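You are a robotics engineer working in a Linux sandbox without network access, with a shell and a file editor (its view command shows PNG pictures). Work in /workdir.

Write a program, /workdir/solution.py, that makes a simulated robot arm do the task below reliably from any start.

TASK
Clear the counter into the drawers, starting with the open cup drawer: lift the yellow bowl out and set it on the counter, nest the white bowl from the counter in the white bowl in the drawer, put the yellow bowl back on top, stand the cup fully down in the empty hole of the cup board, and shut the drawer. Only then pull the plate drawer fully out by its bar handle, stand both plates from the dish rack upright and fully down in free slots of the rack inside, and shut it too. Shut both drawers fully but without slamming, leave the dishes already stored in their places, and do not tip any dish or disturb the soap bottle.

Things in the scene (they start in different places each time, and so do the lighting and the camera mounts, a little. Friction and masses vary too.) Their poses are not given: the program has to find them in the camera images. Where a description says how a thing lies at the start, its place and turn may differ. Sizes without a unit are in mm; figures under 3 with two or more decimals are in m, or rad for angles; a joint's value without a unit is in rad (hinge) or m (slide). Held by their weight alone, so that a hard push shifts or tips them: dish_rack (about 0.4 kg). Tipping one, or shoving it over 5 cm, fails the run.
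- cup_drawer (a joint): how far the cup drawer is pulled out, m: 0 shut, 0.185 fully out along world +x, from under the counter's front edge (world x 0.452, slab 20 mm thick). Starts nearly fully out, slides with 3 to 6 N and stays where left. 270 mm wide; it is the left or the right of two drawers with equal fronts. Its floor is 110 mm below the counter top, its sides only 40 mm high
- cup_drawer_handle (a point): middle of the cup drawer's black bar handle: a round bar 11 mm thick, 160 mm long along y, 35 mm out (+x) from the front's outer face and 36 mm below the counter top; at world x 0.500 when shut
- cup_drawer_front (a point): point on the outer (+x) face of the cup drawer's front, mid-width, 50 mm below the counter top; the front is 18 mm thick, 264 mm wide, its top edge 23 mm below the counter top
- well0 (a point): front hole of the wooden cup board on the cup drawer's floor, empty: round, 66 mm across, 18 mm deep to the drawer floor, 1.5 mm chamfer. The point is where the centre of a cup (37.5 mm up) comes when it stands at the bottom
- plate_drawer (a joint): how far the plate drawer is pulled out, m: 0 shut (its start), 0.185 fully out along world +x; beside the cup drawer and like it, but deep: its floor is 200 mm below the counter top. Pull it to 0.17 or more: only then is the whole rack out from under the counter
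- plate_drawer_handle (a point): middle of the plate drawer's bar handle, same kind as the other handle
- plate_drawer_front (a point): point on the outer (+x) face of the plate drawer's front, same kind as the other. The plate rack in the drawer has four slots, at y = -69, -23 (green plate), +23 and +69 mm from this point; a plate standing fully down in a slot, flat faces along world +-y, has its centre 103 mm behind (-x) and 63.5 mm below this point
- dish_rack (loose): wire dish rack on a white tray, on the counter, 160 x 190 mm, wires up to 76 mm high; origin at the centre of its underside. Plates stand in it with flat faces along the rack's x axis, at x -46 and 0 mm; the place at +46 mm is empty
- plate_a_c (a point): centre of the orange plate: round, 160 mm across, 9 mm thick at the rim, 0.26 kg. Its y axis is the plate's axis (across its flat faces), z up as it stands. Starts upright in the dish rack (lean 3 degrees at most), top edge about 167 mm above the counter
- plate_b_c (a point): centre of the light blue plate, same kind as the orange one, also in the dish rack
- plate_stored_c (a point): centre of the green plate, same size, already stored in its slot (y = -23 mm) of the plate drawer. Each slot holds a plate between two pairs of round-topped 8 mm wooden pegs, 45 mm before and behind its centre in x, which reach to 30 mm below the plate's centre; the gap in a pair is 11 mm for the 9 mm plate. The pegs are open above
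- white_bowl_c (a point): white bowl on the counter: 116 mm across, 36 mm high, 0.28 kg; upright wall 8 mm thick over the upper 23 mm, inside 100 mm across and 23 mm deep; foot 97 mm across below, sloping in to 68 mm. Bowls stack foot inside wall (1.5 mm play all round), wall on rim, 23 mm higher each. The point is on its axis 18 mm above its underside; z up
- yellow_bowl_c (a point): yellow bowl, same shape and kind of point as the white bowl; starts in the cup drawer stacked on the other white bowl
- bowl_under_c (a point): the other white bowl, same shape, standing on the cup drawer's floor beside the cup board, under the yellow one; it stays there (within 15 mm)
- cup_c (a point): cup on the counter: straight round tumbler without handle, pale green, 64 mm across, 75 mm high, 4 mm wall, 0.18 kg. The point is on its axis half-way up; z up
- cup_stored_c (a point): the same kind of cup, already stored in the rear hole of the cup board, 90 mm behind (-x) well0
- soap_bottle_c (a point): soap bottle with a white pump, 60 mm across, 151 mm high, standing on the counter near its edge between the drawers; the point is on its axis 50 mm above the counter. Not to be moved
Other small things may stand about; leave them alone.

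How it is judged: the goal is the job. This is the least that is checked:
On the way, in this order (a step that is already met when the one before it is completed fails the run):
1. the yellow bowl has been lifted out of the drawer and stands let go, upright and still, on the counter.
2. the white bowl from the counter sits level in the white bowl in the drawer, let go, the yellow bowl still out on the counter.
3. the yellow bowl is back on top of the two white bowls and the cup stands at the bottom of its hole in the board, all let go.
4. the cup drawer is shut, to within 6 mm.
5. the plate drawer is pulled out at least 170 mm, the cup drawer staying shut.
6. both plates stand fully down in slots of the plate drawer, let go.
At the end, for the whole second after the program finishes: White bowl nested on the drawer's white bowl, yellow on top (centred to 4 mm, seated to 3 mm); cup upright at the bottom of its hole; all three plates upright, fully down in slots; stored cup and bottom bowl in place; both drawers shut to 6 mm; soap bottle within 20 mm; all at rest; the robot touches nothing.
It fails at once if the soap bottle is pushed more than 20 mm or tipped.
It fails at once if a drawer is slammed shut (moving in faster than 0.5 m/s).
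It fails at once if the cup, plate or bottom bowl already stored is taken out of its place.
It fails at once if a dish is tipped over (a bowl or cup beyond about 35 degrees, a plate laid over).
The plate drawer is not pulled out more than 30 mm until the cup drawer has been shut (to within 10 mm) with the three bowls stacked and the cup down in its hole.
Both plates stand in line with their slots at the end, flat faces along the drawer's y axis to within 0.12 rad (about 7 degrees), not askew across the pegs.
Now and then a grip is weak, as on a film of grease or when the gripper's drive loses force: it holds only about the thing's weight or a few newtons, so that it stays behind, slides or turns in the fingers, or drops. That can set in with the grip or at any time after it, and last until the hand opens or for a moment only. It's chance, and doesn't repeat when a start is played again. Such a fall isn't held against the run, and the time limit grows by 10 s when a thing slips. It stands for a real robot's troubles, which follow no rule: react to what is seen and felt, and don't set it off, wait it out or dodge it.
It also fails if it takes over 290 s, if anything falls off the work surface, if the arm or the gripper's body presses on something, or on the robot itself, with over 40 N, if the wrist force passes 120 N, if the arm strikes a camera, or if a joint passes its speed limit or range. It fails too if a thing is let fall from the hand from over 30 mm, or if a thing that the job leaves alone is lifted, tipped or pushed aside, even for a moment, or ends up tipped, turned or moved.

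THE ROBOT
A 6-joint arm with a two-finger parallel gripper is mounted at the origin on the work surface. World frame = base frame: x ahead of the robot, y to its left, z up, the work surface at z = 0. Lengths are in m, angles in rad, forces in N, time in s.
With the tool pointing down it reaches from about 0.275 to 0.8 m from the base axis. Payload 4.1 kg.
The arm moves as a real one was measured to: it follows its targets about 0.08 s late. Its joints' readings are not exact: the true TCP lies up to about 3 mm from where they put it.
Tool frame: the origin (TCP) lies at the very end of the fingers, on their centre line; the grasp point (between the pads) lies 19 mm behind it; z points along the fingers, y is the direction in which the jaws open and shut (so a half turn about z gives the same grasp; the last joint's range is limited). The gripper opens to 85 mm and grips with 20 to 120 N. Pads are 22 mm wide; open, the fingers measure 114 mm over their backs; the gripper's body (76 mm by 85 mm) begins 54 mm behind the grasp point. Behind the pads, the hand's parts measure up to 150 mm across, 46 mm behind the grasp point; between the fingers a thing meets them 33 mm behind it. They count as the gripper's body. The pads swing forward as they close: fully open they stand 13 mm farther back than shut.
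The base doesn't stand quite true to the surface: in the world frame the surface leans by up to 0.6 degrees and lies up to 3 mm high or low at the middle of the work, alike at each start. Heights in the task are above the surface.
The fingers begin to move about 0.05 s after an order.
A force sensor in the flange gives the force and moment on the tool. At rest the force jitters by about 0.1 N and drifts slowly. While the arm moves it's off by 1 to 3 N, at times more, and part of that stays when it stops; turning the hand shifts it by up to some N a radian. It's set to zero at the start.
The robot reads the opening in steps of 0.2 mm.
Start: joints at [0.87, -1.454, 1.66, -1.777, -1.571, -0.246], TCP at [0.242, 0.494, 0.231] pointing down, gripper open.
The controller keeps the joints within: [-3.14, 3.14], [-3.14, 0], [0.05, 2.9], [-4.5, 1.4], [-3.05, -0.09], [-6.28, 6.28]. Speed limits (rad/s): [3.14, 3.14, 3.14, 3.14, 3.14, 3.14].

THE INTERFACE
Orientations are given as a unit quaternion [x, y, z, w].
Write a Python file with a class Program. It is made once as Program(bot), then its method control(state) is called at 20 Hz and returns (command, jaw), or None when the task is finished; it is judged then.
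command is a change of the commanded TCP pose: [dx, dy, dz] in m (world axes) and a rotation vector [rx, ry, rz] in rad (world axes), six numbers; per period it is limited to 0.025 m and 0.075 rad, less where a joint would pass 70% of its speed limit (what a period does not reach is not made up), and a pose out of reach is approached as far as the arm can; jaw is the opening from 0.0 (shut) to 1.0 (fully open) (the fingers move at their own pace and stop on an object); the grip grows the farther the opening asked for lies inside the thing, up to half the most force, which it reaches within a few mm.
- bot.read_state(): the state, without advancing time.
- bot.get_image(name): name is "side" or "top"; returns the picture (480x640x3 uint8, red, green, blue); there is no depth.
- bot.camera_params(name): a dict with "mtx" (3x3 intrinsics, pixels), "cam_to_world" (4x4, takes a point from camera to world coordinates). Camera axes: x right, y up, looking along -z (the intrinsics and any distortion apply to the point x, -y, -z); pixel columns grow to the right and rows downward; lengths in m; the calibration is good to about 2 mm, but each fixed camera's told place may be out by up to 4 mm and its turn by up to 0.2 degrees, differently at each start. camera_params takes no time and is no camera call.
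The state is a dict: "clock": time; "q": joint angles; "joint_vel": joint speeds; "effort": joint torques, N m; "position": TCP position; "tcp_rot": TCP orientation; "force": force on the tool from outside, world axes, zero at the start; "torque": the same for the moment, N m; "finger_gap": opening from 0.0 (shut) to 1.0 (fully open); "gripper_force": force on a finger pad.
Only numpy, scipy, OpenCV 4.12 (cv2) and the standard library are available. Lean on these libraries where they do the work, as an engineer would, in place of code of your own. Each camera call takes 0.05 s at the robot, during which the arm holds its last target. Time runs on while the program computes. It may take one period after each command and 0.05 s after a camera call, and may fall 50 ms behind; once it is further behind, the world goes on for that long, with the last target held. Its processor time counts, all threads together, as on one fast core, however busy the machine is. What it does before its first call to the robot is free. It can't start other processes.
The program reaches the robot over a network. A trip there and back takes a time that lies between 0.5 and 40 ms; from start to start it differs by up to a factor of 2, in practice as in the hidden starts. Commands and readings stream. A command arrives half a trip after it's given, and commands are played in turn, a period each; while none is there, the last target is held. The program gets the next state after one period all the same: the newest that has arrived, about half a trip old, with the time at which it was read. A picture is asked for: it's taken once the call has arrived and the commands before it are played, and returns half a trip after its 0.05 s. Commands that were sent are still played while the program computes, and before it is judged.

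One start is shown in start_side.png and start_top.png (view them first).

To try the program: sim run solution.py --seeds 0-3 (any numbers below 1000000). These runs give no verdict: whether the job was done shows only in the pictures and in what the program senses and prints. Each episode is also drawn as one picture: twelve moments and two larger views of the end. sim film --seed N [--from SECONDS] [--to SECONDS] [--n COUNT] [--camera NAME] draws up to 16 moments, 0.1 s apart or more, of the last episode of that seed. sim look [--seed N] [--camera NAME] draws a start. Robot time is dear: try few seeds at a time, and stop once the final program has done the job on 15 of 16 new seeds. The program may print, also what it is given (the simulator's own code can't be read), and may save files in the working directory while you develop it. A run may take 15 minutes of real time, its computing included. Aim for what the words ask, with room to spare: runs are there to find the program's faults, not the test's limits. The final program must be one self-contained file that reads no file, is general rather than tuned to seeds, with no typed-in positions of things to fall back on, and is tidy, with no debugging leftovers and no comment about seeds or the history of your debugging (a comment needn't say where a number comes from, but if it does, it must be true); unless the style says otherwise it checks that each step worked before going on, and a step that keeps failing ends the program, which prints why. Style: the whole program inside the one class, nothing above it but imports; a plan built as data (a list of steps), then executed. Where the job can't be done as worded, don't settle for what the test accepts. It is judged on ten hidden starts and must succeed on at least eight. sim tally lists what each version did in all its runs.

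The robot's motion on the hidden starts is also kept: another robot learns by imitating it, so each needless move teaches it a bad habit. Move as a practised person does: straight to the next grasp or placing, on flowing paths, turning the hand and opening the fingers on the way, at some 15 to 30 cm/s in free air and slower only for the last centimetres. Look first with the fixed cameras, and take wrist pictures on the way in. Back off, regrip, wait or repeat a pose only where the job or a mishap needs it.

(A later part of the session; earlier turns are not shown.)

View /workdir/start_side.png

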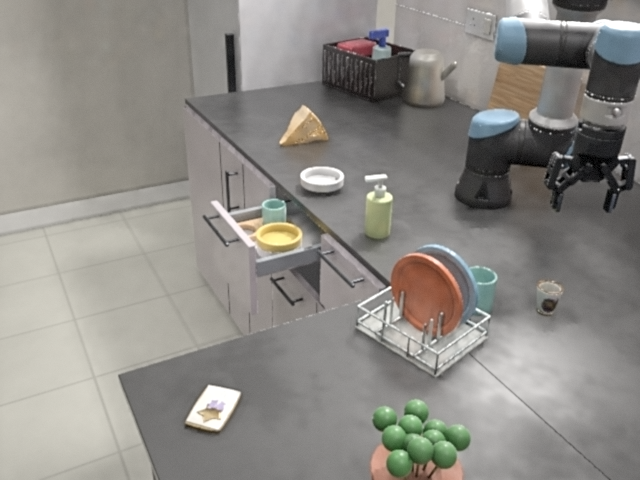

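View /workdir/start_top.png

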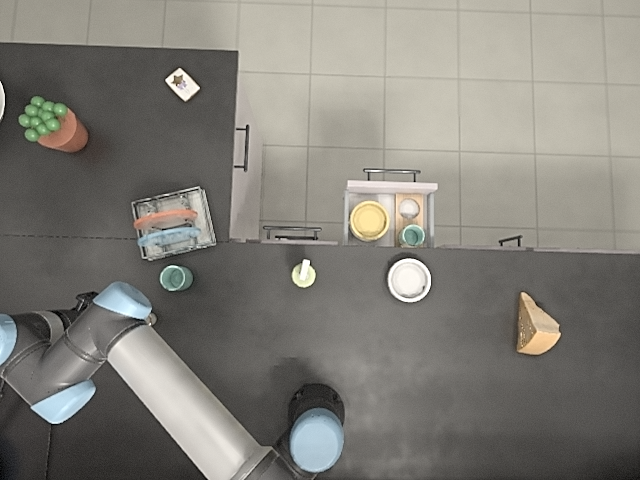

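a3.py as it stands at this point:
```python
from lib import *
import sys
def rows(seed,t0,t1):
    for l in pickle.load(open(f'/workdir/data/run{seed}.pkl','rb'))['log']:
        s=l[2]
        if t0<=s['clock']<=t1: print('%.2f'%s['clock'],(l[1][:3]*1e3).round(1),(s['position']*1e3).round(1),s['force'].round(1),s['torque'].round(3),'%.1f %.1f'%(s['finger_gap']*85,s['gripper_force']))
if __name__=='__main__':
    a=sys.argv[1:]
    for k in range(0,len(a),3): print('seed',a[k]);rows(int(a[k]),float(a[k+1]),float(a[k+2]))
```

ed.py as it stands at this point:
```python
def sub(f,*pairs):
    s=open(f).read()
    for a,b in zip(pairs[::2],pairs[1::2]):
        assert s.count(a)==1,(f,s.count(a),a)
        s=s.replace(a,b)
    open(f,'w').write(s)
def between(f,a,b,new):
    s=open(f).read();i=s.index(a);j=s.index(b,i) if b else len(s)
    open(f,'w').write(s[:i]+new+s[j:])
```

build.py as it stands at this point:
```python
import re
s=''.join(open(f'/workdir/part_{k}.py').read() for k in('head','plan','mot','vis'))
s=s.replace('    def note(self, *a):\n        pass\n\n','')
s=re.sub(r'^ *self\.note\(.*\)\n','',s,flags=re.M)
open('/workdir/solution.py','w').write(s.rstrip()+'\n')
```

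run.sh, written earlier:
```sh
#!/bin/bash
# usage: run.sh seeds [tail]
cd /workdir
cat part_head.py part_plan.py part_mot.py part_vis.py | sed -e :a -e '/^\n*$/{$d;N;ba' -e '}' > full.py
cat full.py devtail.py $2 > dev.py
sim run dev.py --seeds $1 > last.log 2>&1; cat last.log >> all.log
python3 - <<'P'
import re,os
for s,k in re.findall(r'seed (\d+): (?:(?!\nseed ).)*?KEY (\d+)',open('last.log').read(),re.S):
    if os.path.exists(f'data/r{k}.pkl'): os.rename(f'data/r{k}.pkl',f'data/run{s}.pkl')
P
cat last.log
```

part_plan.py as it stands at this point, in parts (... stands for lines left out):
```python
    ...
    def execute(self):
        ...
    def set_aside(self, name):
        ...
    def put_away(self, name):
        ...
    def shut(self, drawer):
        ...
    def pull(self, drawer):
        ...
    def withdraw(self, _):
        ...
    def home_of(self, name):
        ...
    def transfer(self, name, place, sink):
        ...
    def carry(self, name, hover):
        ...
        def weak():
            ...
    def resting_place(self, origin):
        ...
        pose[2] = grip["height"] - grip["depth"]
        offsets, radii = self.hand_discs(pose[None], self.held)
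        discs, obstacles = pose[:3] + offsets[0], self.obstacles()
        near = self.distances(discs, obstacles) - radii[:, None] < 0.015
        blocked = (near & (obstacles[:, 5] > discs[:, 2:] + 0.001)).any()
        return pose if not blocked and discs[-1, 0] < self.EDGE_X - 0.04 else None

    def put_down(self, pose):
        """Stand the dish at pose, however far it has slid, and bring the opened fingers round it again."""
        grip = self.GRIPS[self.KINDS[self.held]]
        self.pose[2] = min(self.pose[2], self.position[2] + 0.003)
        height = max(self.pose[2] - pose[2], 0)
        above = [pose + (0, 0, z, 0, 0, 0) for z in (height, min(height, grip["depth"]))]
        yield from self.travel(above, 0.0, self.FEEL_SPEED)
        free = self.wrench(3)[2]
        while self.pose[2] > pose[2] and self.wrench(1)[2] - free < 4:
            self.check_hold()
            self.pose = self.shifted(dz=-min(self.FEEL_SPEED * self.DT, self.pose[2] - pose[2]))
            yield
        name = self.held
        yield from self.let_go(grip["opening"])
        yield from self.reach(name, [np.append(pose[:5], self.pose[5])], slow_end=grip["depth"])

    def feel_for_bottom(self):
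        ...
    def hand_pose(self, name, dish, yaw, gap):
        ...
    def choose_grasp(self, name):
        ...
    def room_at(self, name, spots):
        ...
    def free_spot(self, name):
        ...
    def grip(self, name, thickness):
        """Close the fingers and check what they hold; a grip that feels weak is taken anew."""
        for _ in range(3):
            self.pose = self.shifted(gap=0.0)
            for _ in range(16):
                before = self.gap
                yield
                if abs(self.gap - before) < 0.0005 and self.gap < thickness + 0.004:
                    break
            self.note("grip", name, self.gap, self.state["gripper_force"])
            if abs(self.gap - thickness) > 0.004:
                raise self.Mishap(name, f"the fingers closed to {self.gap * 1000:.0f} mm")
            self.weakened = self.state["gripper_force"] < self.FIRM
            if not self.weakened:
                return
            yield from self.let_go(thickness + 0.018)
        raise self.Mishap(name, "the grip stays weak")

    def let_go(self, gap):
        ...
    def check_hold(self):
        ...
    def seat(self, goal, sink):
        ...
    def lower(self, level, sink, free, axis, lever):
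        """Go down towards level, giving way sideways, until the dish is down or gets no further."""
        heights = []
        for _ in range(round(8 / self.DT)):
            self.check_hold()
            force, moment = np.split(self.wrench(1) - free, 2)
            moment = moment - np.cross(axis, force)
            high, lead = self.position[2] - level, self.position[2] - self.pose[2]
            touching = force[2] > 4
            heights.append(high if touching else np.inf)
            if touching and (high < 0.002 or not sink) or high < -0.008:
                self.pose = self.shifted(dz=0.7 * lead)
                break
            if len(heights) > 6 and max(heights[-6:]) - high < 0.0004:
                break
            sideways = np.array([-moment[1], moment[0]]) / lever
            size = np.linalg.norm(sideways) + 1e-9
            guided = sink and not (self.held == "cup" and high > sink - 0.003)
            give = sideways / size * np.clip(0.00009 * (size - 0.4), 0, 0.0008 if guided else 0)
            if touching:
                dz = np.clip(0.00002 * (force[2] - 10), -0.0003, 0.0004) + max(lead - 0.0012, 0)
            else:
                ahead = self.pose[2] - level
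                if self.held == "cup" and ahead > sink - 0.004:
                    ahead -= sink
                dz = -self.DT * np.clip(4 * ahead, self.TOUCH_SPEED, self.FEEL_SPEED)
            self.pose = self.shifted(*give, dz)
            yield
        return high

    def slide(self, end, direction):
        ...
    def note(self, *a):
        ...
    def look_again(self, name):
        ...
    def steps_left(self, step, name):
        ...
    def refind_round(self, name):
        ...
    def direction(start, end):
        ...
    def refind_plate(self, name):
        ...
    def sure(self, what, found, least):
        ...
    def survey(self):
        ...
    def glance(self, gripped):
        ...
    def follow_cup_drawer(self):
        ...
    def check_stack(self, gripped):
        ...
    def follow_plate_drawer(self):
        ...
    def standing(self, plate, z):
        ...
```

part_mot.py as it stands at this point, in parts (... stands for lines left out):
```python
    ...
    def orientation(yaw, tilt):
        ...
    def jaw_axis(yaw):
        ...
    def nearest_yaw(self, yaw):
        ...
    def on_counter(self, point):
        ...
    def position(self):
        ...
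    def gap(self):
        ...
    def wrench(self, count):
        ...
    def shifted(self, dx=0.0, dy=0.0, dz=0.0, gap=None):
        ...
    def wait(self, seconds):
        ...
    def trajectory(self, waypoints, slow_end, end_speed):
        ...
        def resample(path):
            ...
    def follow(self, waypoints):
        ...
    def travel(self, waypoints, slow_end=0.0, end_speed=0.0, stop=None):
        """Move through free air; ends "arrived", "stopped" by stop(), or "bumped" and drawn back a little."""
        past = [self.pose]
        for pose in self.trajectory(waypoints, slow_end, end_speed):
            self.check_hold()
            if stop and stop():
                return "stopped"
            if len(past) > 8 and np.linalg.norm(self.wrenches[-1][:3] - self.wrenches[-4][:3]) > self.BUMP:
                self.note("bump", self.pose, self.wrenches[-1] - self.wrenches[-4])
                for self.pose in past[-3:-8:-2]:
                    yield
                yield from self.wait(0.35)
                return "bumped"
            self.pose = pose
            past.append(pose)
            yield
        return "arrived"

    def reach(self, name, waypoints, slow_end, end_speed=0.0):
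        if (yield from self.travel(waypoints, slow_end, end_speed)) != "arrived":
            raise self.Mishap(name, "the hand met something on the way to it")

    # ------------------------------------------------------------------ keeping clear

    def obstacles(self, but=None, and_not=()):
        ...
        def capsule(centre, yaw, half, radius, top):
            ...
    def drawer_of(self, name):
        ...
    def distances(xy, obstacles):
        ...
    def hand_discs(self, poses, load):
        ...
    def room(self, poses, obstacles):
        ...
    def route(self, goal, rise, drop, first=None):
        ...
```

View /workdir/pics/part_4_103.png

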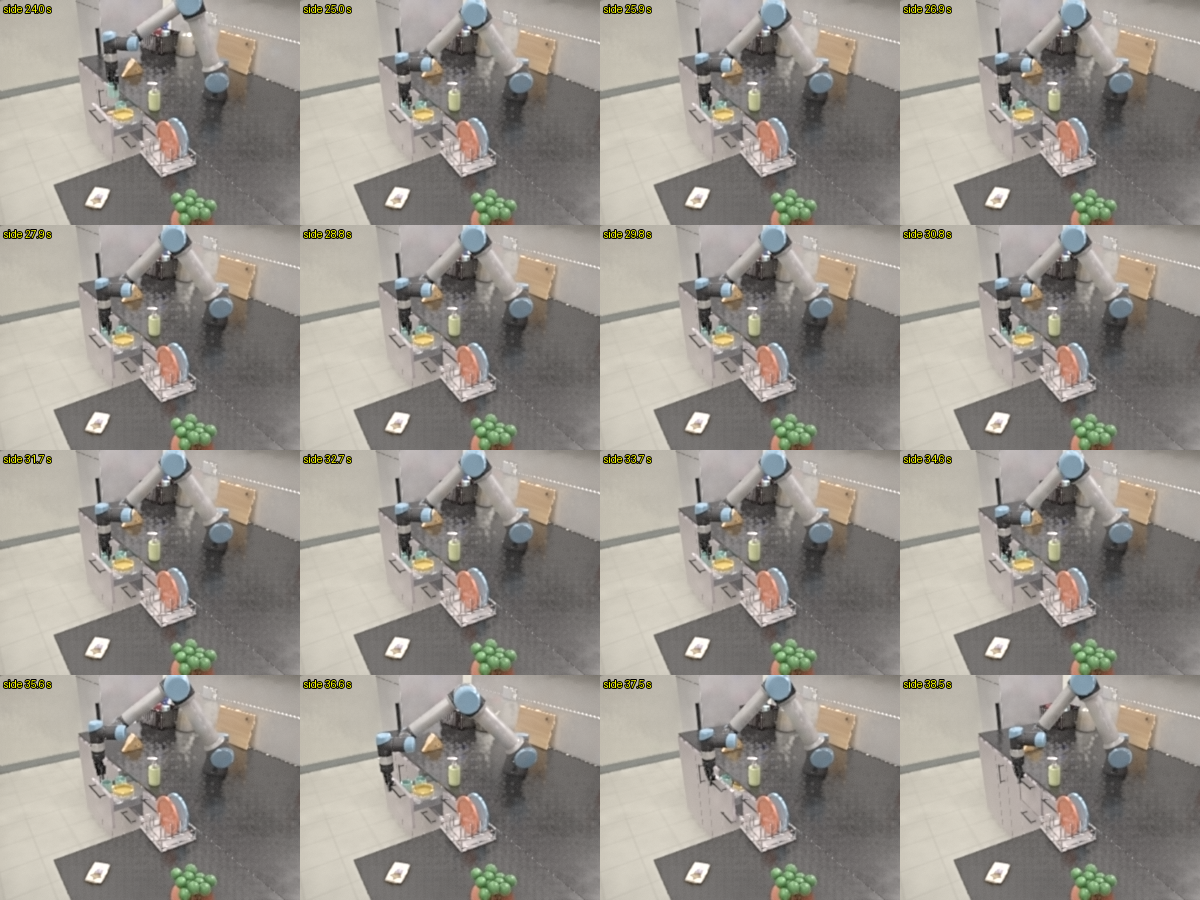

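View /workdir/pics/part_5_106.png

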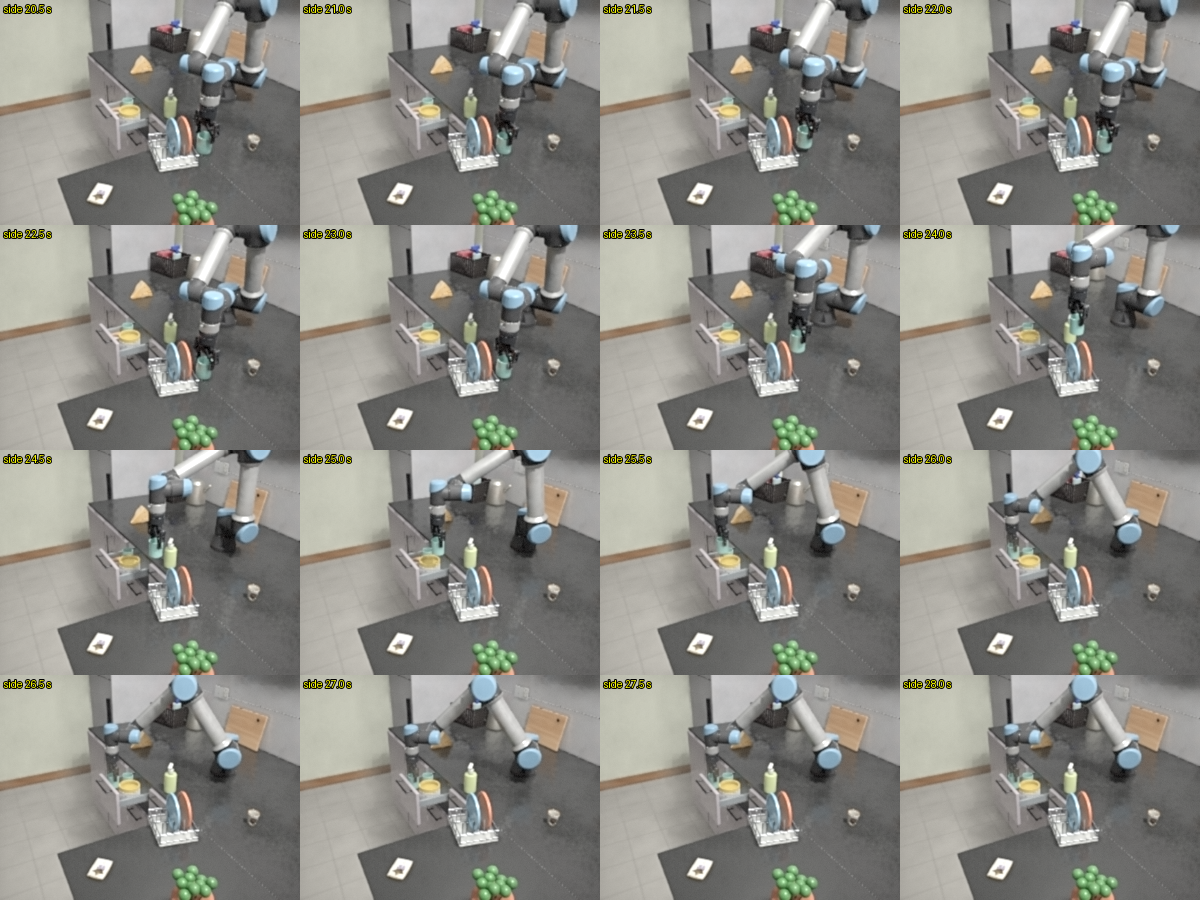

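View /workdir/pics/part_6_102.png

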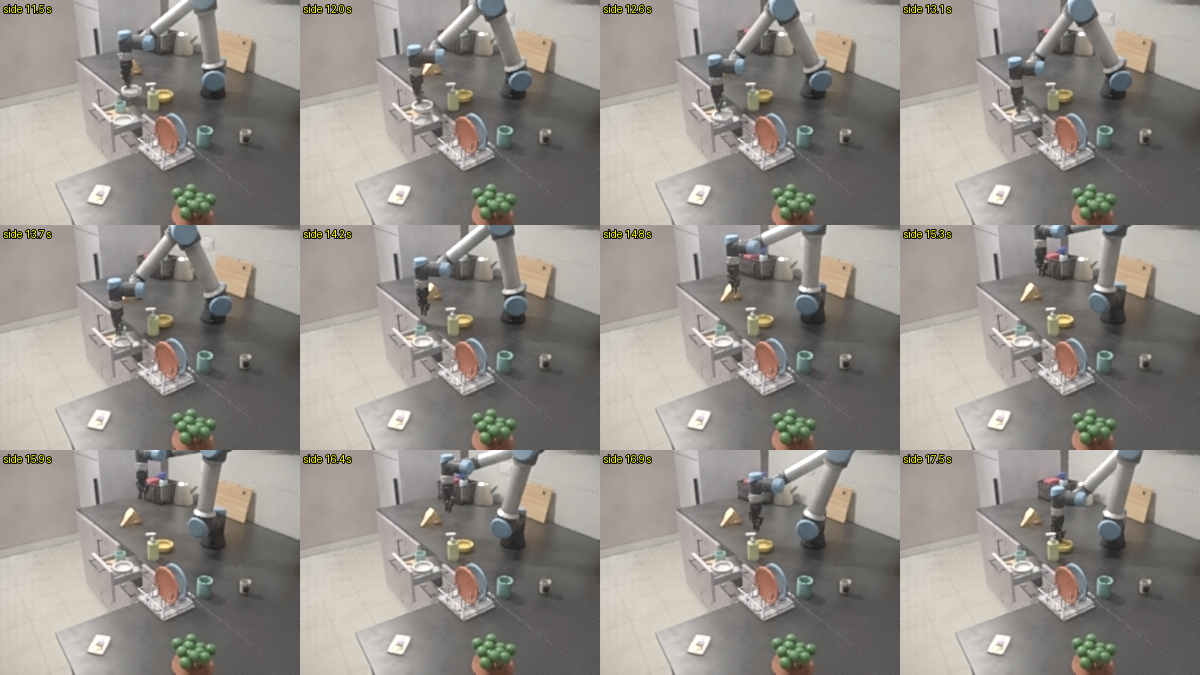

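```bash
cd /workdir && ./run.sh 103,106 2>&1 | cut -c1-200 | head -120
```

```text
seed 103: ran (64.55 s, 0.28 s of it while the program computed)
  peaks (forces smoothed over 0.04 s; joint_speed as a share of its limit): {'wrist_N': 27.69, 'joint_speed': 0.4}
  printed:
    KEY 3341085
    4.39 grip yellow 0.0067 56.9413
    4.39 handeye [-0.0004  0.0078] 0.2122
    4.86 bump [ 0.5317 -0.1927 -0.007   0.      0.      0.    ] [ 0.1039 17.4027  1.306   5.2366 -0.0427 -0.059 ]
    8.11 placed yellow 0.0003 [-0.0001 -0.0002] [ 0.5354 -0.1913] [ 0.38   -0.2484]
    11.56 grip white 0.0067 55.8152
    11.56 stored [-0.  0.] 0.3753
    11.56 stack under [-0.0002  0.0034] 0.535
    15.62 placed white 0.0017 [-0.0002 -0.0001] [0.3507 0.3297] [ 0.5352 -0.1957]
    17.57 grip yellow 0.0067 56.5591
    17.57 stored [-0. -0.] 0.3624
    17.57 stack white [-0.0001  0.0007] 0.4802
    20.28 placed yellow 0.0011 [-0.0002 -0.0001] [ 0.3799 -0.2486] [ 0.5349 -0.1958]
    22.73 grip cup 0.0629 63.5535
    22.73 stored [0.0001 0.0001] 0.3441
    22.73 stack yellow [ 0.0004 -0.0002] 0.3738
    33.20 stall 0.0193 [-0.0022  0.0252] [-0.1866  0.1693  5.9849] [-0.0003  0.    ]
    35.00 placed cup 0.0014 [ 0.0002 -0.0021] [ 0.3606 -0.3798] [ 0.5819 -0.2701]
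    38.50 slide -0.0003
    41.50 grip plate drawer 0.0087 62.24
    43.60 slide -0.0005
    46.50 grip orange 0.008 59.4196
    51.12 placed orange 0.0012 [-0.0003  0.0003] [0.5773 0.349 ] [0.547 0.106]
    54.12 grip blue 0.008 58.8243
    58.63 placed blue 0.0019 [-0.0002  0.0003] [0.5312 0.35  ] [0.547  0.1524]
    62.28 slide -0.0009
    Done.
seed 106: ran (55.7 s, 0.27 s of it while the program computed)
  peaks (forces smoothed over 0.04 s; joint_speed as a share of its limit): {'wrist_N': 25.51, 'joint_speed': 0.4}
  printed:
    KEY 3207573
    4.48 grip yellow 0.0067 56.4886
    4.48 handeye [ 0.001  -0.0018] 0.267
    7.45 placed yellow -0.0 [-0. -0.] [ 0.5346 -0.2044] [ 0.32   -0.1134]
    9.30 grip white 0.0068 57.0017
    9.30 stored [0.0001 0.0002] 0.5258
    9.30 stack under [ 0.0001 -0.0005] 0.601
    12.17 placed white -0.0003 [-0.     -0.0001] [ 0.3773 -0.2743] [ 0.5348 -0.2031]
    14.32 grip yellow 0.0067 56.4538
    14.32 stored [0.0002 0.0001] 0.5496
    14.32 stack white [ 0.0006 -0.0001] 0.5821
    17.28 placed yellow -0.0002 [ 0.     -0.0001] [ 0.32   -0.1134] [ 0.5355 -0.2031]
    20.93 grip cup 0.0622 64.9772
    20.93 stored [ 0.0003 -0.0001] 0.5395
    20.93 stack yellow [ 0.0009 -0.0001] 0.5217
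    26.25 placed cup -0.0002 [-0.0001  0.    ] [0.4257 0.3702] [ 0.5831 -0.2736]
    29.75 slide -0.0003
    32.75 grip plate drawer 0.0089 61.5519
    34.85 slide -0.0003
    37.85 grip orange 0.008 58.8252
    42.42 placed orange 0.0012 [0.0001 0.    ] [0.5211 0.3493] [0.547  0.1075]
    45.32 grip blue 0.008 58.8815
    49.73 placed blue 0.0013 [0.0002 0.0002] [0.5659 0.3382] [0.547  0.1535]
    53.43 slide -0.0009
    Done.
seed 103 drawn, picture: /workdir/pics/film_75_103.png
seed 106 drawn, picture: /workdir/pics/film_75_106.png
2 run
```

```bash
cd /workdir && python3 a3.py 103 3.6 5.6 103 25 27.2 103 32.5 35 | cut -c1-170; grep -h handeye all.log | awk '{print $3,$4,$5,$6,$7}' | sort | uniq | head -80
```

```text
seed 103
3.64 [ 535.3 -190.5  -46.3] [ 534.8 -185.   -25.8] [-1.  -2.5  1. ] [-0.232  0.013 -0.05 ] 34.2 0.0
3.69 [ 535.4 -190.8  -51.1] [ 535.2 -188.1  -33.8] [-1.5 -1.8 -1. ] [-0.199  0.018 -0.058] 34.1 0.0
3.74 [ 535.4 -191.   -54.9] [ 535.2 -189.6  -41.4] [-1.  -1.6 -1.2] [-0.124  0.027 -0.053] 34.1 0.0
3.79 [ 535.4 -191.1  -58.3] [ 535.2 -190.1  -47.4] [-1.1 -2.3 -1. ] [-0.1    0.039 -0.055] 34.1 0.0
3.84 [ 535.4 -191.2  -61.3] [ 535.3 -190.4  -52.1] [-1.1 -1.1 -0.5] [-0.075  0.044 -0.047] 34.1 0.0
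3.89 [ 535.4 -191.3  -64.3] [ 535.4 -190.5  -55.8] [-1.3 -1.8 -0.6] [-0.076  0.03  -0.043] 34.1 0.0
3.94 [ 535.4 -191.3  -66.6] [ 535.5 -190.6  -59. ] [-1.  -1.8  0.2] [-0.074  0.041 -0.049] 34.1 0.0
3.99 [ 535.4 -191.3  -68. ] [ 535.5 -190.6  -62. ] [-1.7 -1.7 -0.2] [-0.083  0.049 -0.06 ] 34.1 0.0
4.04 [ 535.4 -191.3  -68. ] [ 535.5 -190.7  -64.6] [-1.8 -1.9 -1. ] [-0.075  0.065 -0.076] 34.1 0.0
4.09 [ 535.4 -191.3  -68. ] [ 535.5 -190.7  -66.6] [-1.8 -1.4 -0.8] [-0.065  0.063 -0.068] 34.1 0.0
4.14 [ 535.4 -191.3  -68. ] [ 535.4 -190.6  -67.5] [-0.9 -1.7 -0.2] [-0.075  0.045 -0.047] 30.5 0.0
4.19 [ 535.4 -191.3  -68. ] [ 535.5 -190.8  -67.7] [-1.7 -3.   0.6] [-0.277  0.097 -0.055] 23.3 0.0
4.24 [ 535.4 -191.3  -68. ] [ 535.7 -191.   -67.6] [ -0.1 -18.1   0.1] [-4.66  -0.229 -0.133] 15.9 8.8
4.29 [ 535.4 -191.3  -68. ] [ 536.1 -193.5  -66.7] [ -0.1 -40.4   3.3] [-10.091  -0.378  -0.18 ] 8.7 18.8
4.34 [ 535.4 -191.3  -68. ] [ 536.1 -194.2  -66.4] [ -2.2 -28.9   1.9] [-7.331  0.249  0.106] 6.7 57.0
4.39 [ 535.4 -191.3  -66.6] [ 536.1 -194.2  -66.4] [ -2.2 -28.2   1.7] [-7.223  0.241  0.092] 6.7 56.9
4.51 [ 535.4 -191.3  -64.1] [ 536.  -194.2  -66.4] [ -1.9 -28.3   1.3] [-7.235  0.203  0.084] 6.7 56.9
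4.56 [ 535.4 -191.3  -59.3] [ 535.9 -194.2  -65.8] [ -1.6 -27.3   0.5] [-7.108  0.155  0.067] 6.7 56.9
4.61 [ 535.3 -191.4  -52.5] [ 535.8 -194.   -64.1] [ -1.4 -26.1  -1.6] [-6.889  0.035  0.007] 6.7 57.1
4.66 [ 535.2 -191.4  -43.8] [ 535.6 -193.7  -60.9] [ -0.7 -22.   -5.7] [-6.179 -0.113 -0.037] 6.7 59.8
4.71 [ 534.8 -191.6  -33.1] [ 535.3 -193.3  -55.8] [ -0.5 -19.4  -6.8] [-5.444  0.002 -0.01 ] 6.7 62.4
4.76 [ 533.7 -191.9  -20.6] [ 535.  -191.6  -49. ] [-0.7  0.5 -3.7] [-0.009 -0.05  -0.071] 6.7 56.8
4.81 [ 531.7 -192.7   -7. ] [ 534.6 -191.1  -39.9] [-0.2 -1.9 -4.3] [-0.168 -0.005 -0.059] 6.7 57.3
4.86 [ 534.8 -191.6  -33.1] [ 534.  -191.4  -28.6] [-0.4 -2.  -5.5] [-0.208 -0.041 -0.069] 6.7 57.4
4.91 [ 535.3 -191.4  -52.5] [ 532.9 -192.   -16.8] [-6.  -2.4  6.6] [-0.063  0.841  0.038] 6.7 57.4
4.96 [ 535.4 -191.3  -64.1] [ 535.6 -193.1  -19.2] [-0.4 -4.1  6.4] [-0.326 -0.261 -0.094] 6.7 57.0
5.01 [ 535.4 -191.3  -64.1] [ 536.2 -192.3  -36.2] [-0.9 -1.4 -3.6] [-0.237 -0.13  -0.075] 6.7 57.2
5.06 [ 535.4 -191.3  -64.1] [ 535.3 -191.   -52.8] [-0.6 -2.8 -8.6] [-0.3   -0.066 -0.071] 6.7 57.3
5.11 [ 535.4 -191.3  -64.1] [ 534.4 -190.3  -61.2] [-2.2 -2.7 -4.9] [-0.15   0.133 -0.052] 6.7 57.0
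5.16 [ 535.4 -191.3  -64.1] [ 534.7 -190.6  -62.8] [-0.9 -3.3 -0.3] [-0.375  0.059 -0.029] 6.7 57.2
5.21 [ 535.4 -191.3  -64.1] [ 535.1 -190.8  -62.8] [-0.9 -2.9 -0. ] [-0.378  0.087 -0.022] 6.7 57.1
5.26 [ 535.4 -191.3  -64.1] [ 535.3 -190.9  -62.6] [-0.8 -2.7 -0.3] [-0.341  0.082 -0.017] 6.7 57.0
5.31 [ 535.4 -191.3  -64.1] [ 535.3 -190.9  -62.5] [-1.1 -2.5 -0. ] [-0.337  0.088 -0.023] 6.7 57.0
5.36 [ 535.4 -191.3  -62.7] [ 535.4 -190.9  -62.5] [-1.1 -2.4 -0.5] [-0.33   0.091 -0.021] 6.7 57.0
5.41 [ 535.4 -191.3  -60.3] [ 535.4 -190.9  -62.4] [-1.2 -2.5 -0.9] [-0.35   0.076 -0.036] 6.7 57.0
5.46 [ 535.4 -191.3  -55.5] [ 535.3 -190.9  -61.8] [-0.8 -1.8 -2. ] [-0.3    0.017 -0.057] 6.7 57.0
5.51 [ 535.4 -191.3  -48.8] [ 535.1 -190.8  -60.2] [-1.1 -1.9 -4.6] [-0.286  0.045 -0.044] 6.7 57.3
5.56 [ 535.4 -191.3  -40.2] [ 535.  -190.7  -56.9] [-0.5 -1.6 -5. ] [-0.22   0.039 -0.042] 6.7 57.3
seed 103
25.00 [ 581.9 -270.1  -51. ] [ 581.7 -269.6  -48.3] [-1.7 -1.3 -1.7] [-0.091  0.045 -0.067] 62.8 65.9
25.05 [ 581.9 -270.1  -51.6] [ 581.7 -269.6  -49.1] [-1.4 -1.5 -1.8] [-0.077  0.044 -0.057] 62.8 65.9
25.10 [ 581.9 -270.1  -52.2] [ 581.7 -269.6  -49.7] [-1.4 -1.2 -1.6] [-0.081  0.052 -0.064] 62.8 65.9
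25.15 [ 581.9 -270.1  -52.8] [ 581.7 -269.6  -50.3] [-1.5 -1.  -1.6] [-0.074  0.049 -0.058] 62.8 65.9
25.20 [ 581.9 -270.1  -53.4] [ 581.7 -269.6  -50.9] [-1.7 -1.1 -1.7] [-0.068  0.049 -0.058] 62.8 65.9
25.25 [ 581.9 -270.1  -54. ] [ 581.7 -269.6  -51.5] [-1.4 -1.3 -1.4] [-0.07   0.038 -0.049] 62.8 65.9
25.30 [ 581.9 -270.1  -52.9] [ 581.9 -269.7  -51.9] [-2.5 -0.6  6.6] [ 0.419  0.387 -0.022] 62.8 66.7
25.35 [ 581.9 -270.1  -52.9] [ 582.1 -269.8  -52.1] [-3.2 -0.7 10.1] [ 0.636  0.607 -0.008] 62.8 67.1
25.40 [ 581.9 -270.1  -53.5] [ 582.  -269.8  -51.9] [-1.6 -1.2  0.8] [-0.032  0.135 -0.061] 62.8 66.2
25.45 [ 581.9 -270.1  -54.1] [ 581.9 -269.8  -51.8] [-1.2 -1.7  0.2] [-0.058  0.011 -0.058] 62.8 66.1
25.50 [ 581.9 -270.1  -52.9] [ 582.  -269.8  -51.9] [-2.1 -1.2  5.1] [ 0.215  0.273 -0.033] 62.8 66.6
25.55 [ 581.9 -270.1  -52.9] [ 582.1 -269.9  -52.1] [-2.7 -0.6  9.2] [0.444 0.476 0.002] 62.8 67.0
25.60 [ 581.9 -270.1  -53.5] [ 582.1 -269.8  -51.9] [-0.8 -1.2  0.9] [-0.057 -0.106 -0.068] 62.8 66.1
25.65 [ 581.9 -270.1  -54.1] [ 582.  -269.8  -51.8] [-1.3 -1.1 -0.2] [-0.061 -0.058 -0.057] 62.8 66.1
25.70 [ 581.9 -270.1  -53. ] [ 582.  -269.8  -51.9] [-2.3 -1.   4.7] [ 0.225  0.22  -0.025] 62.8 66.6
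25.75 [ 581.9 -270.1  -52.9] [ 582.2 -269.9  -52.1] [-2.8 -0.2  9.6] [0.483 0.474 0.009] 62.8 67.0
25.80 [ 581.9 -270.1  -53.5] [ 582.1 -269.8  -51.9] [-0.8 -1.5  1.1] [-0.062 -0.126 -0.068] 62.8 66.1
25.85 [ 581.9 -270.1  -54.1] [ 582.  -269.8  -51.8] [-1.1 -1.2  0.3] [-0.056 -0.065 -0.064] 62.8 66.1
25.90 [ 581.9 -270.1  -52.9] [ 582.  -269.8  -51.9] [-1.9 -0.9  5.2] [ 0.225  0.213 -0.03 ] 62.8 66.6
25.95 [ 581.9 -270.1  -52.9] [ 582.2 -269.9  -52.1] [-3.2 -0.1  9.7] [0.485 0.482 0.003] 62.8 67.0
26.00 [ 581.9 -270.1  -53.5] [ 582.1 -269.8  -51.9] [-1.1 -0.9  0.6] [-0.045 -0.13  -0.072] 62.8 66.1
26.05 [ 581.9 -270.1  -54.1] [ 582.  -269.8  -51.8] [-1.1 -0.9  0.3] [-0.054 -0.06  -0.062] 62.8 66.1
26.10 [ 581.9 -270.1  -52.9] [ 582.  -269.8  -51.9] [-2.4 -0.5  5.2] [ 0.223  0.217 -0.03 ] 62.8 66.6
26.15 [ 581.9 -270.1  -52.9] [ 582.2 -269.9  -52.1] [-3.2  0.1  9.9] [0.489 0.473 0.001] 62.8 67.0
26.20 [ 581.9 -270.1  -53.5] [ 582.1 -269.8  -51.9] [-1.  -1.1  0.9] [-0.057 -0.13  -0.069] 62.8 66.1
26.25 [ 581.9 -270.1  -54.1] [ 582.  -269.8  -51.8] [-1.  -1.  -0.1] [-0.052 -0.06  -0.066] 62.8 66.1
26.30 [ 581.9 -270.1  -52.9] [ 582.  -269.8  -51.9] [-2.  -0.6  4.9] [ 0.22   0.207 -0.023] 62.8 66.6
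26.35 [ 581.9 -270.1  -52.9] [ 582.2 -269.9  -52.1] [-2.9 -0.5  9.4] [0.488 0.473 0.009] 62.8 67.0
26.40 [ 581.9 -270.1  -53.5] [ 582.1 -269.8  -51.9] [-0.9 -1.4  0.4] [-0.056 -0.119 -0.071] 62.8 66.1
26.45 [ 581.9 -270.1  -54.1] [ 582.  -269.8  -51.8] [-1.1 -1.5  0.1] [-0.07  -0.064 -0.069] 62.8 66.1
26.50 [ 581.9 -270.1  -52.9] [ 582.  -269.8  -51.9] [-2.  -0.8  5.2] [ 0.212  0.216 -0.032] 62.8 66.6
26.55 [ 581.9 -270.1  -52.9] [ 582.2 -269.9  -52.1] [-2.8 -1.   9.8] [ 0.468  0.469 -0.006] 62.8 67.0
26.60 [ 581.9 -270.1  -53.5] [ 582.1 -269.8  -51.9] [-0.8 -1.6  0.6] [-0.074 -0.129 -0.07 ] 62.8 66.1
26.65 [ 581.9 -270.1  -54.1] [ 582.  -269.8  -51.8] [-1.1 -1.5 -0.1] [-0.07  -0.059 -0.072] 62.8 66.1
26.70 [ 581.9 -270.1  -52.9] [ 582.  -269.8  -51.9] [-1.9 -0.7  4.9] [ 0.212  0.219 -0.033] 62.8 66.6
26.75 [ 581.9 -270.1  -52.9] [ 582.2 -269.9  -52.1] [-3.4 -0.9  9.7] [ 0.473  0.491 -0.01 ] 62.8 67.0
26.80 [ 581.9 -270.1  -53.5] [ 582.1 -269.8  -51.9] [-1.3 -1.7  0.2] [-0.074 -0.113 -0.078] 62.8 66.1
26.85 [ 581.9 -270.1  -54.1] [ 582.  -269.8  -51.8] [-1.3 -2.  -0.2] [-0.076 -0.057 -0.072] 62.8 66.1
26.90 [ 581.9 -270.1  -52.9] [ 582.  -269.8  -51.9] [-2.  -1.2  4.9] [ 0.209  0.233 -0.038] 62.8 66.6
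26.95 [ 581.9 -270.1  -52.9] [ 582.2 -269.9  -52.1] [-3.2 -0.7  9.5] [ 0.485  0.489 -0.012] 62.8 67.0
27.00 [ 581.9 -270.1  -53.5] [ 582.1 -269.8  -51.9] [-1.  -1.5  0.5] [-0.057 -0.12  -0.074] 62.8 66.1
27.05 [ 581.9 -270.1  -54.1] [ 582.  -269.8  -51.8] [-1.  -1.2 -0.4] [-0.039 -0.06  -0.067] 62.8 66.1
27.10 [ 581.9 -270.1  -53. ] [ 582.  -269.8  -51.9] [-2.3 -0.7  4.4] [ 0.242  0.234 -0.028] 62.8 66.6
27.15 [ 581.9 -270.1  -52.9] [ 582.2 -269.9  -52.1] [-3.  -0.4  9.5] [0.501 0.486 0.005] 62.8 67.0
27.20 [ 581.9 -270.1  -53.5] [ 582.1 -269.8  -51.9] [-0.9 -1.5  0.2] [-0.039 -0.126 -0.065] 62.8 66.1
seed 103
32.50 [ 581.9 -270.1  -53. ] [ 582.  -269.8  -51.9] [-2.3 -1.1  5. ] [ 0.219  0.214 -0.033] 62.8 66.6
32.55 [ 581.9 -270.1  -52.9] [ 582.2 -269.9  -52.1] [-2.9 -0.8  9.6] [0.477 0.473 0.001] 62.8 67.0
32.60 [ 581.9 -270.1  -53.5] [ 582.1 -269.8  -51.9] [-0.9 -1.8  0.5] [-0.061 -0.124 -0.071] 62.8 66.1
32.65 [ 581.9 -270.1  -54.1] [ 582.  -269.8  -51.8] [-1.1 -1.9 -0.6] [-0.07  -0.053 -0.071] 62.8 66.1
32.70 [ 581.9 -270.1  -52.9] [ 582.  -269.8  -51.9] [-1.9 -1.   4.9] [ 0.219  0.22  -0.029] 62.8 66.6
32.75 [ 581.9 -270.1  -52.4] [ 582.2 -269.9  -52.1] [-2.5 -0.8  9.4] [0.49  0.468 0.006] 62.8 67.0
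32.80 [ 581.9 -270.1  -51. ] [ 582.1 -269.8  -51.9] [-0.6 -1.2 -0.3] [-0.044 -0.147 -0.059] 62.8 66.1
32.85 [ 581.9 -270.1  -50.4] [ 581.9 -269.7  -51.6] [-1.4 -1.2 -3.4] [-0.038  0.085 -0.057] 62.8 66.0
32.90 [ 581.9 -270.1  -50.4] [ 581.7 -269.6  -50.9] [-1.4 -1.3 -3.4] [-0.023  0.095 -0.064] 62.8 65.9
32.95 [ 581.9 -270.1  -50.4] [ 581.7 -269.6  -50. ] [-1.2 -1.1 -2.5] [-0.041  0.063 -0.06 ] 62.8 65.9
33.00 [ 581.9 -270.1  -50.4] [ 581.8 -269.7  -49.5] [-1.2 -1.5 -2.2] [-0.066  0.053 -0.064] 62.8 65.9
33.05 [ 581.9 -270.1  -50.4] [ 581.8 -269.7  -49.4] [-1.6 -1.6 -2.3] [-0.059  0.06  -0.059] 62.8 65.9
33.10 [ 581.9 -270.1  -50.4] [ 581.8 -269.6  -49.4] [-1.4 -1.6 -2.6] [-0.054  0.058 -0.065] 62.8 65.9
33.15 [ 581.9 -270.1  -50.4] [ 581.8 -269.6  -49.4] [-1.4 -1.5 -2.4] [-0.059  0.055 -0.053] 62.8 65.9
33.20 [ 581.9 -270.6  -50.4] [ 581.7 -269.6  -49.4] [-1.5 -1.5 -2.3] [-0.064  0.055 -0.06 ] 62.8 65.9
33.25 [ 582.  -271.6  -50.4] [ 581.7 -269.6  -49.5] [-1.5 -1.4 -2.6] [-0.043  0.065 -0.058] 62.8 65.9
33.30 [ 582.1 -272.1  -50.4] [ 581.7 -269.9  -49.5] [-1.3 -0.9 -2.3] [-0.     0.051 -0.055] 62.8 65.9
33.35 [ 582.1 -272.1  -50.4] [ 581.8 -270.5  -49.5] [-1.3 -0.9 -2. ] [-0.06   0.055 -0.055] 62.8 65.9
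33.40 [ 582.1 -272.1  -50.4] [ 581.9 -271.2  -49.5] [-1.6 -1.5 -2. ] [-0.097  0.042 -0.058] 62.8 65.9
33.45 [ 582.1 -272.1  -50.4] [ 581.9 -271.6  -49.5] [-1.4 -1.5 -2.1] [-0.097  0.05  -0.059] 62.8 65.9
33.50 [ 582.1 -272.1  -51. ] [ 581.9 -271.6  -49.5] [-1.5 -1.1 -1.9] [-0.068  0.055 -0.059] 62.8 65.9
33.55 [ 582.1 -272.1  -51.6] [ 581.9 -271.6  -49.5] [-1.4 -1.2 -1.8] [-0.07   0.058 -0.06 ] 62.8 65.9
33.60 [ 582.1 -272.1  -52.2] [ 582.  -271.6  -49.7] [-1.2 -1.  -1.6] [-0.068  0.038 -0.057] 62.8 65.9
33.65 [ 582.1 -272.1  -52.8] [ 581.9 -271.6  -50.3] [-1.5 -1.4 -2. ] [-0.058  0.049 -0.048] 62.8 65.9
33.70 [ 582.1 -272.1  -53.4] [ 581.9 -271.6  -50.9] [-1.6 -1.3 -2.3] [-0.047  0.062 -0.049] 62.8 65.9
33.75 [ 582.1 -272.1  -54. ] [ 581.9 -271.6  -51.5] [-1.5 -1.5 -1.8] [-0.066  0.059 -0.06 ] 62.8 65.9
33.80 [ 582.1 -272.1  -54.6] [ 581.9 -271.6  -52.1] [-1.5 -1.1 -1.7] [-0.074  0.044 -0.052] 62.8 65.9
33.85 [ 582.1 -272.1  -55.2] [ 581.9 -271.6  -52.7] [-1.3 -0.9 -1.8] [-0.06   0.035 -0.053] 62.8 65.9
33.90 [ 582.1 -272.1  -55.8] [ 581.9 -271.6  -53.3] [-0.8 -1.2 -1.9] [-0.057  0.038 -0.04 ] 62.8 65.9
33.95 [ 582.1 -272.1  -56.4] [ 581.9 -271.6  -53.9] [-1.2 -1.1 -2.1] [-0.053  0.045 -0.05 ] 62.8 65.9
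34.00 [ 582.1 -272.1  -57. ] [ 581.9 -271.6  -54.5] [-1.1 -1.4 -2. ] [-0.065  0.051 -0.052] 62.8 65.9
34.05 [ 582.1 -272.1  -57.6] [ 581.9 -271.6  -55.1] [-1.2 -1.4 -1.9] [-0.077  0.056 -0.06 ] 62.8 65.9
34.10 [ 582.1 -272.1  -59.6] [ 581.9 -271.5  -55.7] [-1.2 -1.  -1.8] [-0.062  0.05  -0.048] 62.8 65.9
34.15 [ 582.1 -272.1  -61.6] [ 581.9 -271.5  -56.3] [-1.1 -1.1 -1.2] [-0.065  0.061 -0.059] 62.8 65.9
34.20 [ 582.1 -272.1  -63.5] [ 582.  -271.6  -57.5] [-1.6 -1.1 -1.3] [-0.075  0.048 -0.066] 62.8 65.9
34.25 [ 582.1 -272.1  -65. ] [ 582.  -271.6  -59.3] [-1.3 -0.7 -1.9] [-0.053  0.044 -0.044] 62.8 65.9
34.30 [ 582.1 -272.1  -66.2] [ 582.  -271.5  -61.2] [-0.7 -1.2 -2. ] [-0.061  0.032 -0.044] 62.8 65.9
34.35 [ 582.1 -272.1  -67.1] [ 581.9 -271.5  -63. ] [-1.3 -0.7 -2.6] [-0.056  0.051 -0.054] 62.8 65.9
34.40 [ 582.1 -272.1  -67.9] [ 581.9 -271.4  -64.5] [-1.5 -0.9 -1.8] [-0.082  0.049 -0.054] 62.8 65.9
34.45 [ 582.1 -272.1  -68.5] [ 581.9 -271.4  -65.6] [-1.1 -1.2 -1.9] [-0.078  0.049 -0.063] 62.8 65.9
34.50 [ 582.1 -272.1  -69.1] [ 581.9 -271.4  -66.5] [-1.5 -1.4 -2. ] [-0.082  0.049 -0.055] 62.8 65.9
34.55 [ 582.1 -272.1  -69.7] [ 581.9 -271.4  -67.2] [-1.2 -1.2 -1.6] [-0.081  0.044 -0.053] 62.8 65.9
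34.60 [ 582.1 -272.1  -70.3] [ 581.9 -271.4  -67.9] [-1.1 -0.8 -1.2] [-0.071  0.036 -0.047] 62.8 65.9
34.65 [ 582.1 -272.1  -70.9] [ 581.9 -271.4  -68.5] [-1.2 -1.1 -1.4] [-0.087  0.042 -0.05 ] 62.8 65.9
34.70 [ 582.1 -272.1  -71.5] [ 582.  -271.4  -69. ] [-1.3 -1.2 -1.6] [-0.069  0.052 -0.053] 62.8 65.9
34.75 [ 582.1 -272.1  -72.1] [ 582.  -271.4  -69.6] [-1.4 -1.  -2. ] [-0.062  0.058 -0.058] 62.8 65.9
34.80 [ 582.1 -272.1  -70.4] [ 582.2 -271.6  -69.9] [-2.8 -0.7 10.1] [ 0.5    0.454 -0.031] 62.8 67.0
34.85 [ 582.1 -272.1  -70.4] [ 582.5 -271.7  -69.9] [-4.   0.6 14.5] [ 1.003  0.816 -0.022] 62.8 67.5
34.90 [ 582.1 -272.1  -70.4] [ 582.2 -271.6  -69.8] [-1.7 -1.2 -0.3] [-0.039  0.109 -0.058] 66.3 0.0
34.95 [ 582.1 -272.1  -70.4] [ 582.1 -271.5  -69.4] [-1.2 -1.1  0.3] [-0.056  0.047 -0.049] 73.1 0.0
35.00 [ 582.4 -272.   -69. ] [ 582.1 -271.6  -69.2] [-1.4 -1.   0.1] [-0.064  0.045 -0.045] 79.8 0.0
[ 0.0005 -0.0038] 0.1405 
[ 0.0008 -0.0001] 0.2855 
[ 0.0009 -0. ] 0.2914
[ 0.0009 -0.0043] 0.196 
[ 0.001 -0.0018] 0.267 
[ 0.0015 -0.0027] 0.2468 
[ 0.0015 -0.0031] 0.2623 
[ 0.0017 -0.0007] 0.3881 
[ 0.0021 -0.0024] 0.2827 
[-0.0001 -0.0006] 0.2522  
[-0.0001 0.0055] 0.2446  
[-0.0001 0.006 ] 0.2428 
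[-0.0002 -0.0002] 0.2516  
[-0.0002 0.006 ] 0.2436 
[-0.0004 -0.0011] 0.2466  
[-0.0004 0.0078] 0.2122  
[-0.0006 -0.0024] 0.2408  
[-0.001 -0.0038] 0.2539  
[0.0002 0.0021] 0.2318  
[0.0003 0.0053] 0.3043  
[0.0004 0.0022] 0.3129  
[0.0005 0.0001] 0.2743  
[0.0005 0.0012] 0.3062  
[0.0005 0.0019] 0.312  
[0.0005 0.0043] 0.3962  
[0.0006 0. ] 0.2721 
[0.0006 0.0048] 0.2672  
[0.0007 0.0024] 0.2896  
[0.0009 0.0011] 0.2651  
[0.0009 0.0012] 0.1876  
[0.001 0.0011] 0.2534  
[0.0012 0.0031] 0.3293  
[0.0014 0.0007] 0.3384  
[0.0016 0. ] 0.3491
```

```bash
cd /workdir && grep -n "note" part_plan.py part_mot.py; python3 - <<'E'
from ed import *
sub('part_plan.py','''            heights.append(high if touching else np.inf)
''','''            if touching or heights:
                heights.append(high)
''',
'''            if len(heights) > 6 and max(heights[-6:]) - high < 0.0004:''','''            if touching and len(heights) > 6 and max(heights[-6:]) - high < 0.0004:''',
'''        yield from self.travel(above, 0.0, self.FEEL_SPEED)
        free = self.wrench(3)[2]
        while self.pose[2] > pose[2] and self.wrench(1)[2] - free < 4:
            self.check_hold()
            self.pose = self.shifted(dz=-min(self.FEEL_SPEED * self.DT, self.pose[2] - pose[2]))
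            yield
''','''        speed = 2 * self.TOUCH_SPEED
        yield from self.travel(above, 0.0, speed)
        free = self.wrench(3)[2]
        while self.pose[2] > pose[2]:
            self.check_hold()
            if self.wrench(1)[2] - free > 4:
                self.pose[2] = self.position[2]
                break
            self.pose = self.shifted(dz=-min(speed * self.DT, self.pose[2] - pose[2]))
            yield
''',
'''        """Close the fingers and check what they hold; a grip that feels weak is taken anew."""
''','''        """Close the fingers, give way to a thing that is off centre, and take a grip that feels weak anew."""
        free, axis = self.wrench(3), self.jaw_axis(self.pose[3])
''',
'''            self.weakened = self.state["gripper_force"] < self.FIRM
            if not self.weakened:
''','''            if abs((self.wrench(1) - free)[:2] @ axis) > 8:
                self.pose = self.shifted(*(axis @ (self.position[:2] - self.pose[:2]) * axis))
            self.weakened = self.state["gripper_force"] < self.FIRM
            if not self.weakened:
''')
sub('part_mot.py','''            if len(past) > 8 and np.linalg.norm(self.wrenches[-1][:3] - self.wrenches[-4][:3]) > self.BUMP:
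''','''            if len(past) > 8 and self.bumped():
''',
'''    def reach(self, name, waypoints''','''    def bumped(self):
        now, before = self.wrenches[-1][:3], self.wrenches[-4][:3]
        return np.linalg.norm(now - before) > self.BUMP and np.linalg.norm(now) > np.linalg.norm(before)

    def reach(self, name, waypoints''')
E
grep -n -B3 -A22 "def put_down" part_plan.py; python3 build.py; ./run.sh 103,13 | cut -c1-160
```

```text
part_plan.py:103:        self.note("placed", name, high, moved[:2], grasp[:2], goal[:2])
part_plan.py:227:            self.note("grip", name, self.gap, self.state["gripper_force"])
part_plan.py:268:            self.note("stall", high, caught / force[2], force, self.position[:2] - goal[:2])
part_plan.py:318:                self.note("slide", left)
part_plan.py:325:    def note(self, *a):
part_plan.py:349:        self.note("refound", name, self.dishes.get(name), self.askew, self.bars.get(name))
part_plan.py:382:        self.note("counter", xy, clearness)
part_plan.py:395:        self.note("drawer", found, home)
part_plan.py:418:        self.note("rack", plate, seen)
part_plan.py:423:            self.note("slot", plate, seen)
part_plan.py:490:        self.note("stored", xy - stored[:2], clearness)
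part_plan.py:503:        self.note("stack", name, xy - bowl[:2], clearness)
part_mot.py:82:                self.note("bump", self.pose, self.wrenches[-1] - self.wrenches[-4])
144-        blocked = (near & (obstacles[:, 5] > discs[:, 2:] + 0.001)).any()
145-        return pose if not blocked and discs[-1, 0] < self.EDGE_X - 0.04 else None
146-
147:    def put_down(self, pose):
148-        """Stand the dish at pose, however far it has slid, and bring the opened fingers round it again."""
149-        grip = self.GRIPS[self.KINDS[self.held]]
150-        self.pose[2] = min(self.pose[2], self.position[2] + 0.003)
151-        height = max(self.pose[2] - pose[2], 0)
152-        above = [pose + (0, 0, z, 0, 0, 0) for z in (height, min(height, grip["depth"]))]
153-        speed = 2 * self.TOUCH_SPEED
154-        yield from self.travel(above, 0.0, speed)
155-        free = self.wrench(3)[2]
156-        while self.pose[2] > pose[2]:
157-            self.check_hold()
158-            if self.wrench(1)[2] - free > 4:
159-                self.pose[2] = self.position[2]
160-                break
161-            self.pose = self.shifted(dz=-min(speed * self.DT, self.pose[2] - pose[2]))
162-            yield
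163-        name = self.held
164-        yield from self.let_go(grip["opening"])
165-        yield from self.reach(name, [np.append(pose[:5], self.pose[5])], slow_end=grip["depth"])
166-
167-    def feel_for_bottom(self):
168-        """Go down slowly until the inner finger touches the bottom of a bowl, then lift clear of it."""
169-        yield from self.wait(0.2)
seed 103: ran (58.5 s, 0.28 s of it while the program computed)
  peaks (forces smoothed over 0.04 s; joint_speed as a share of its limit): {'wrist_N': 27.49, 'joint_speed': 0.4}
  printed:
    KEY 3341085
    4.39 grip yellow 0.0067 56.9413
    4.39 handeye [-0.0004  0.0078] 0.2122
    4.6 s, yellow: the grip is weak.
    5.41 grip yellow 0.0067 56.0026
    5.6 s, yellow: the grip is weak.
    6.51 grip yellow 0.0067 56.0676
    9.16 placed yellow 0.0001 [ 0.     -0.0001] [ 0.5354 -0.1913] [ 0.38   -0.2484]
    12.61 grip white 0.0068 55.6694
    12.61 stored [-0.  0.] 0.376
    12.61 stack under [0.0007 0.0029] 0.5258
    16.82 placed white -0.0008 [ 0.     -0.0001] [0.3507 0.3297] [ 0.5361 -0.1963]
    18.77 grip yellow 0.0067 56.0553
    18.77 stored [0.0001 0.0001] 0.3577
    18.77 stack white [-0.      0.0008] 0.4395
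    21.48 placed yellow -0.0002 [ 0.     -0.0001] [ 0.38   -0.2485] [ 0.5362 -0.1963]
    23.93 grip cup 0.0629 63.7367
    23.93 stored [-0.      0.0003] 0.383
    23.93 stack yellow [ 0.0012 -0.0005] 0.4894
    27.25 stall 0.0178 [0.0084 0.0451] [-1.8944  0.1038 11.469 ] [-0.0001  0.0001]
    28.90 placed cup 0.0 [-0.0003 -0.002 ] [ 0.3606 -0.38  ] [ 0.5819 -0.27  ]
    32.40 slide -0.0003
    35.40 grip plate drawer 0.0089 61.5581
    37.50 slide -0.0003
    40.40 grip orange 0.008 59.3274
    45.02 placed orange -0.0002 [-0.0002  0.0001] [0.5773 0.3491] [0.547  0.1063]
    48.07 grip blue 0.008 58.776
    52.58 placed blue 0.0006 [-0.0001  0.0003] [0.5312 0.3501] [0.547  0.1524]
    56.23 slide -0.0009
    Done.
seed 13: ran (55.68 s, 0.28 s of it while the program computed)
  peaks (forces smoothed over 0.04 s; joint_speed as a share of its limit): {'wrist_N': 24.07, 'joint_speed': 0.33}
  printed:
    KEY 3472272
    3.65 grip yellow 0.0068 56.9164
    3.65 handeye [0.001  0.0011] 0.2517
    6.47 placed yellow 0.0 [ 0.0001 -0.0001] [0.5369 0.0856] [0.35   0.1416]
    8.37 grip white 0.0068 56.9711
    8.37 stored [-0. -0.] 0.5224
    8.37 stack under [ 0.0004 -0.    ] 0.5863
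    11.72 placed white -0.0008 [ 0.0001 -0.0001] [0.3481 0.3309] [0.5372 0.0845]
    13.82 grip yellow 0.0068 57.3235
    13.82 stored [ 0.0007 -0.0003] 0.5263
    13.82 stack white [ 0.0007 -0.0004] 0.5915
    16.68 placed yellow -0.0003 [ 0.     -0.0001] [0.3501 0.1415] [0.5388 0.0843]
    19.73 grip cup 0.0629 62.8535
    19.73 stored [ 0.0005 -0.0001] 0.5496
    19.73 stack yellow [0.001  0.0004] 0.5534
    23.85 placed cup 0.0002 [-0.0002  0.0001] [ 0.3304 -0.2802] [0.5829 0.0113]
    27.40 slide -0.0007
    30.15 grip plate drawer 0.0089 61.5455
    32.25 slide -0.0006
    36.00 grip orange 0.008 58.8696
    41.12 placed orange -0.0006 [0.0001 0.0004] [0.5368 0.347 ] [ 0.547  -0.1783]
    44.77 grip blue 0.008 58.8778
    49.83 placed blue -0.0003 [-0.0002  0.0003] [0.5819 0.3586] [ 0.547  -0.1319]
    53.42 slide -0.0004
    Done.
seed 13 drawn, picture: /workdir/pics/film_77_13.png
seed 103 drawn, picture: /workdir/pics/film_77_103.png
2 run
```

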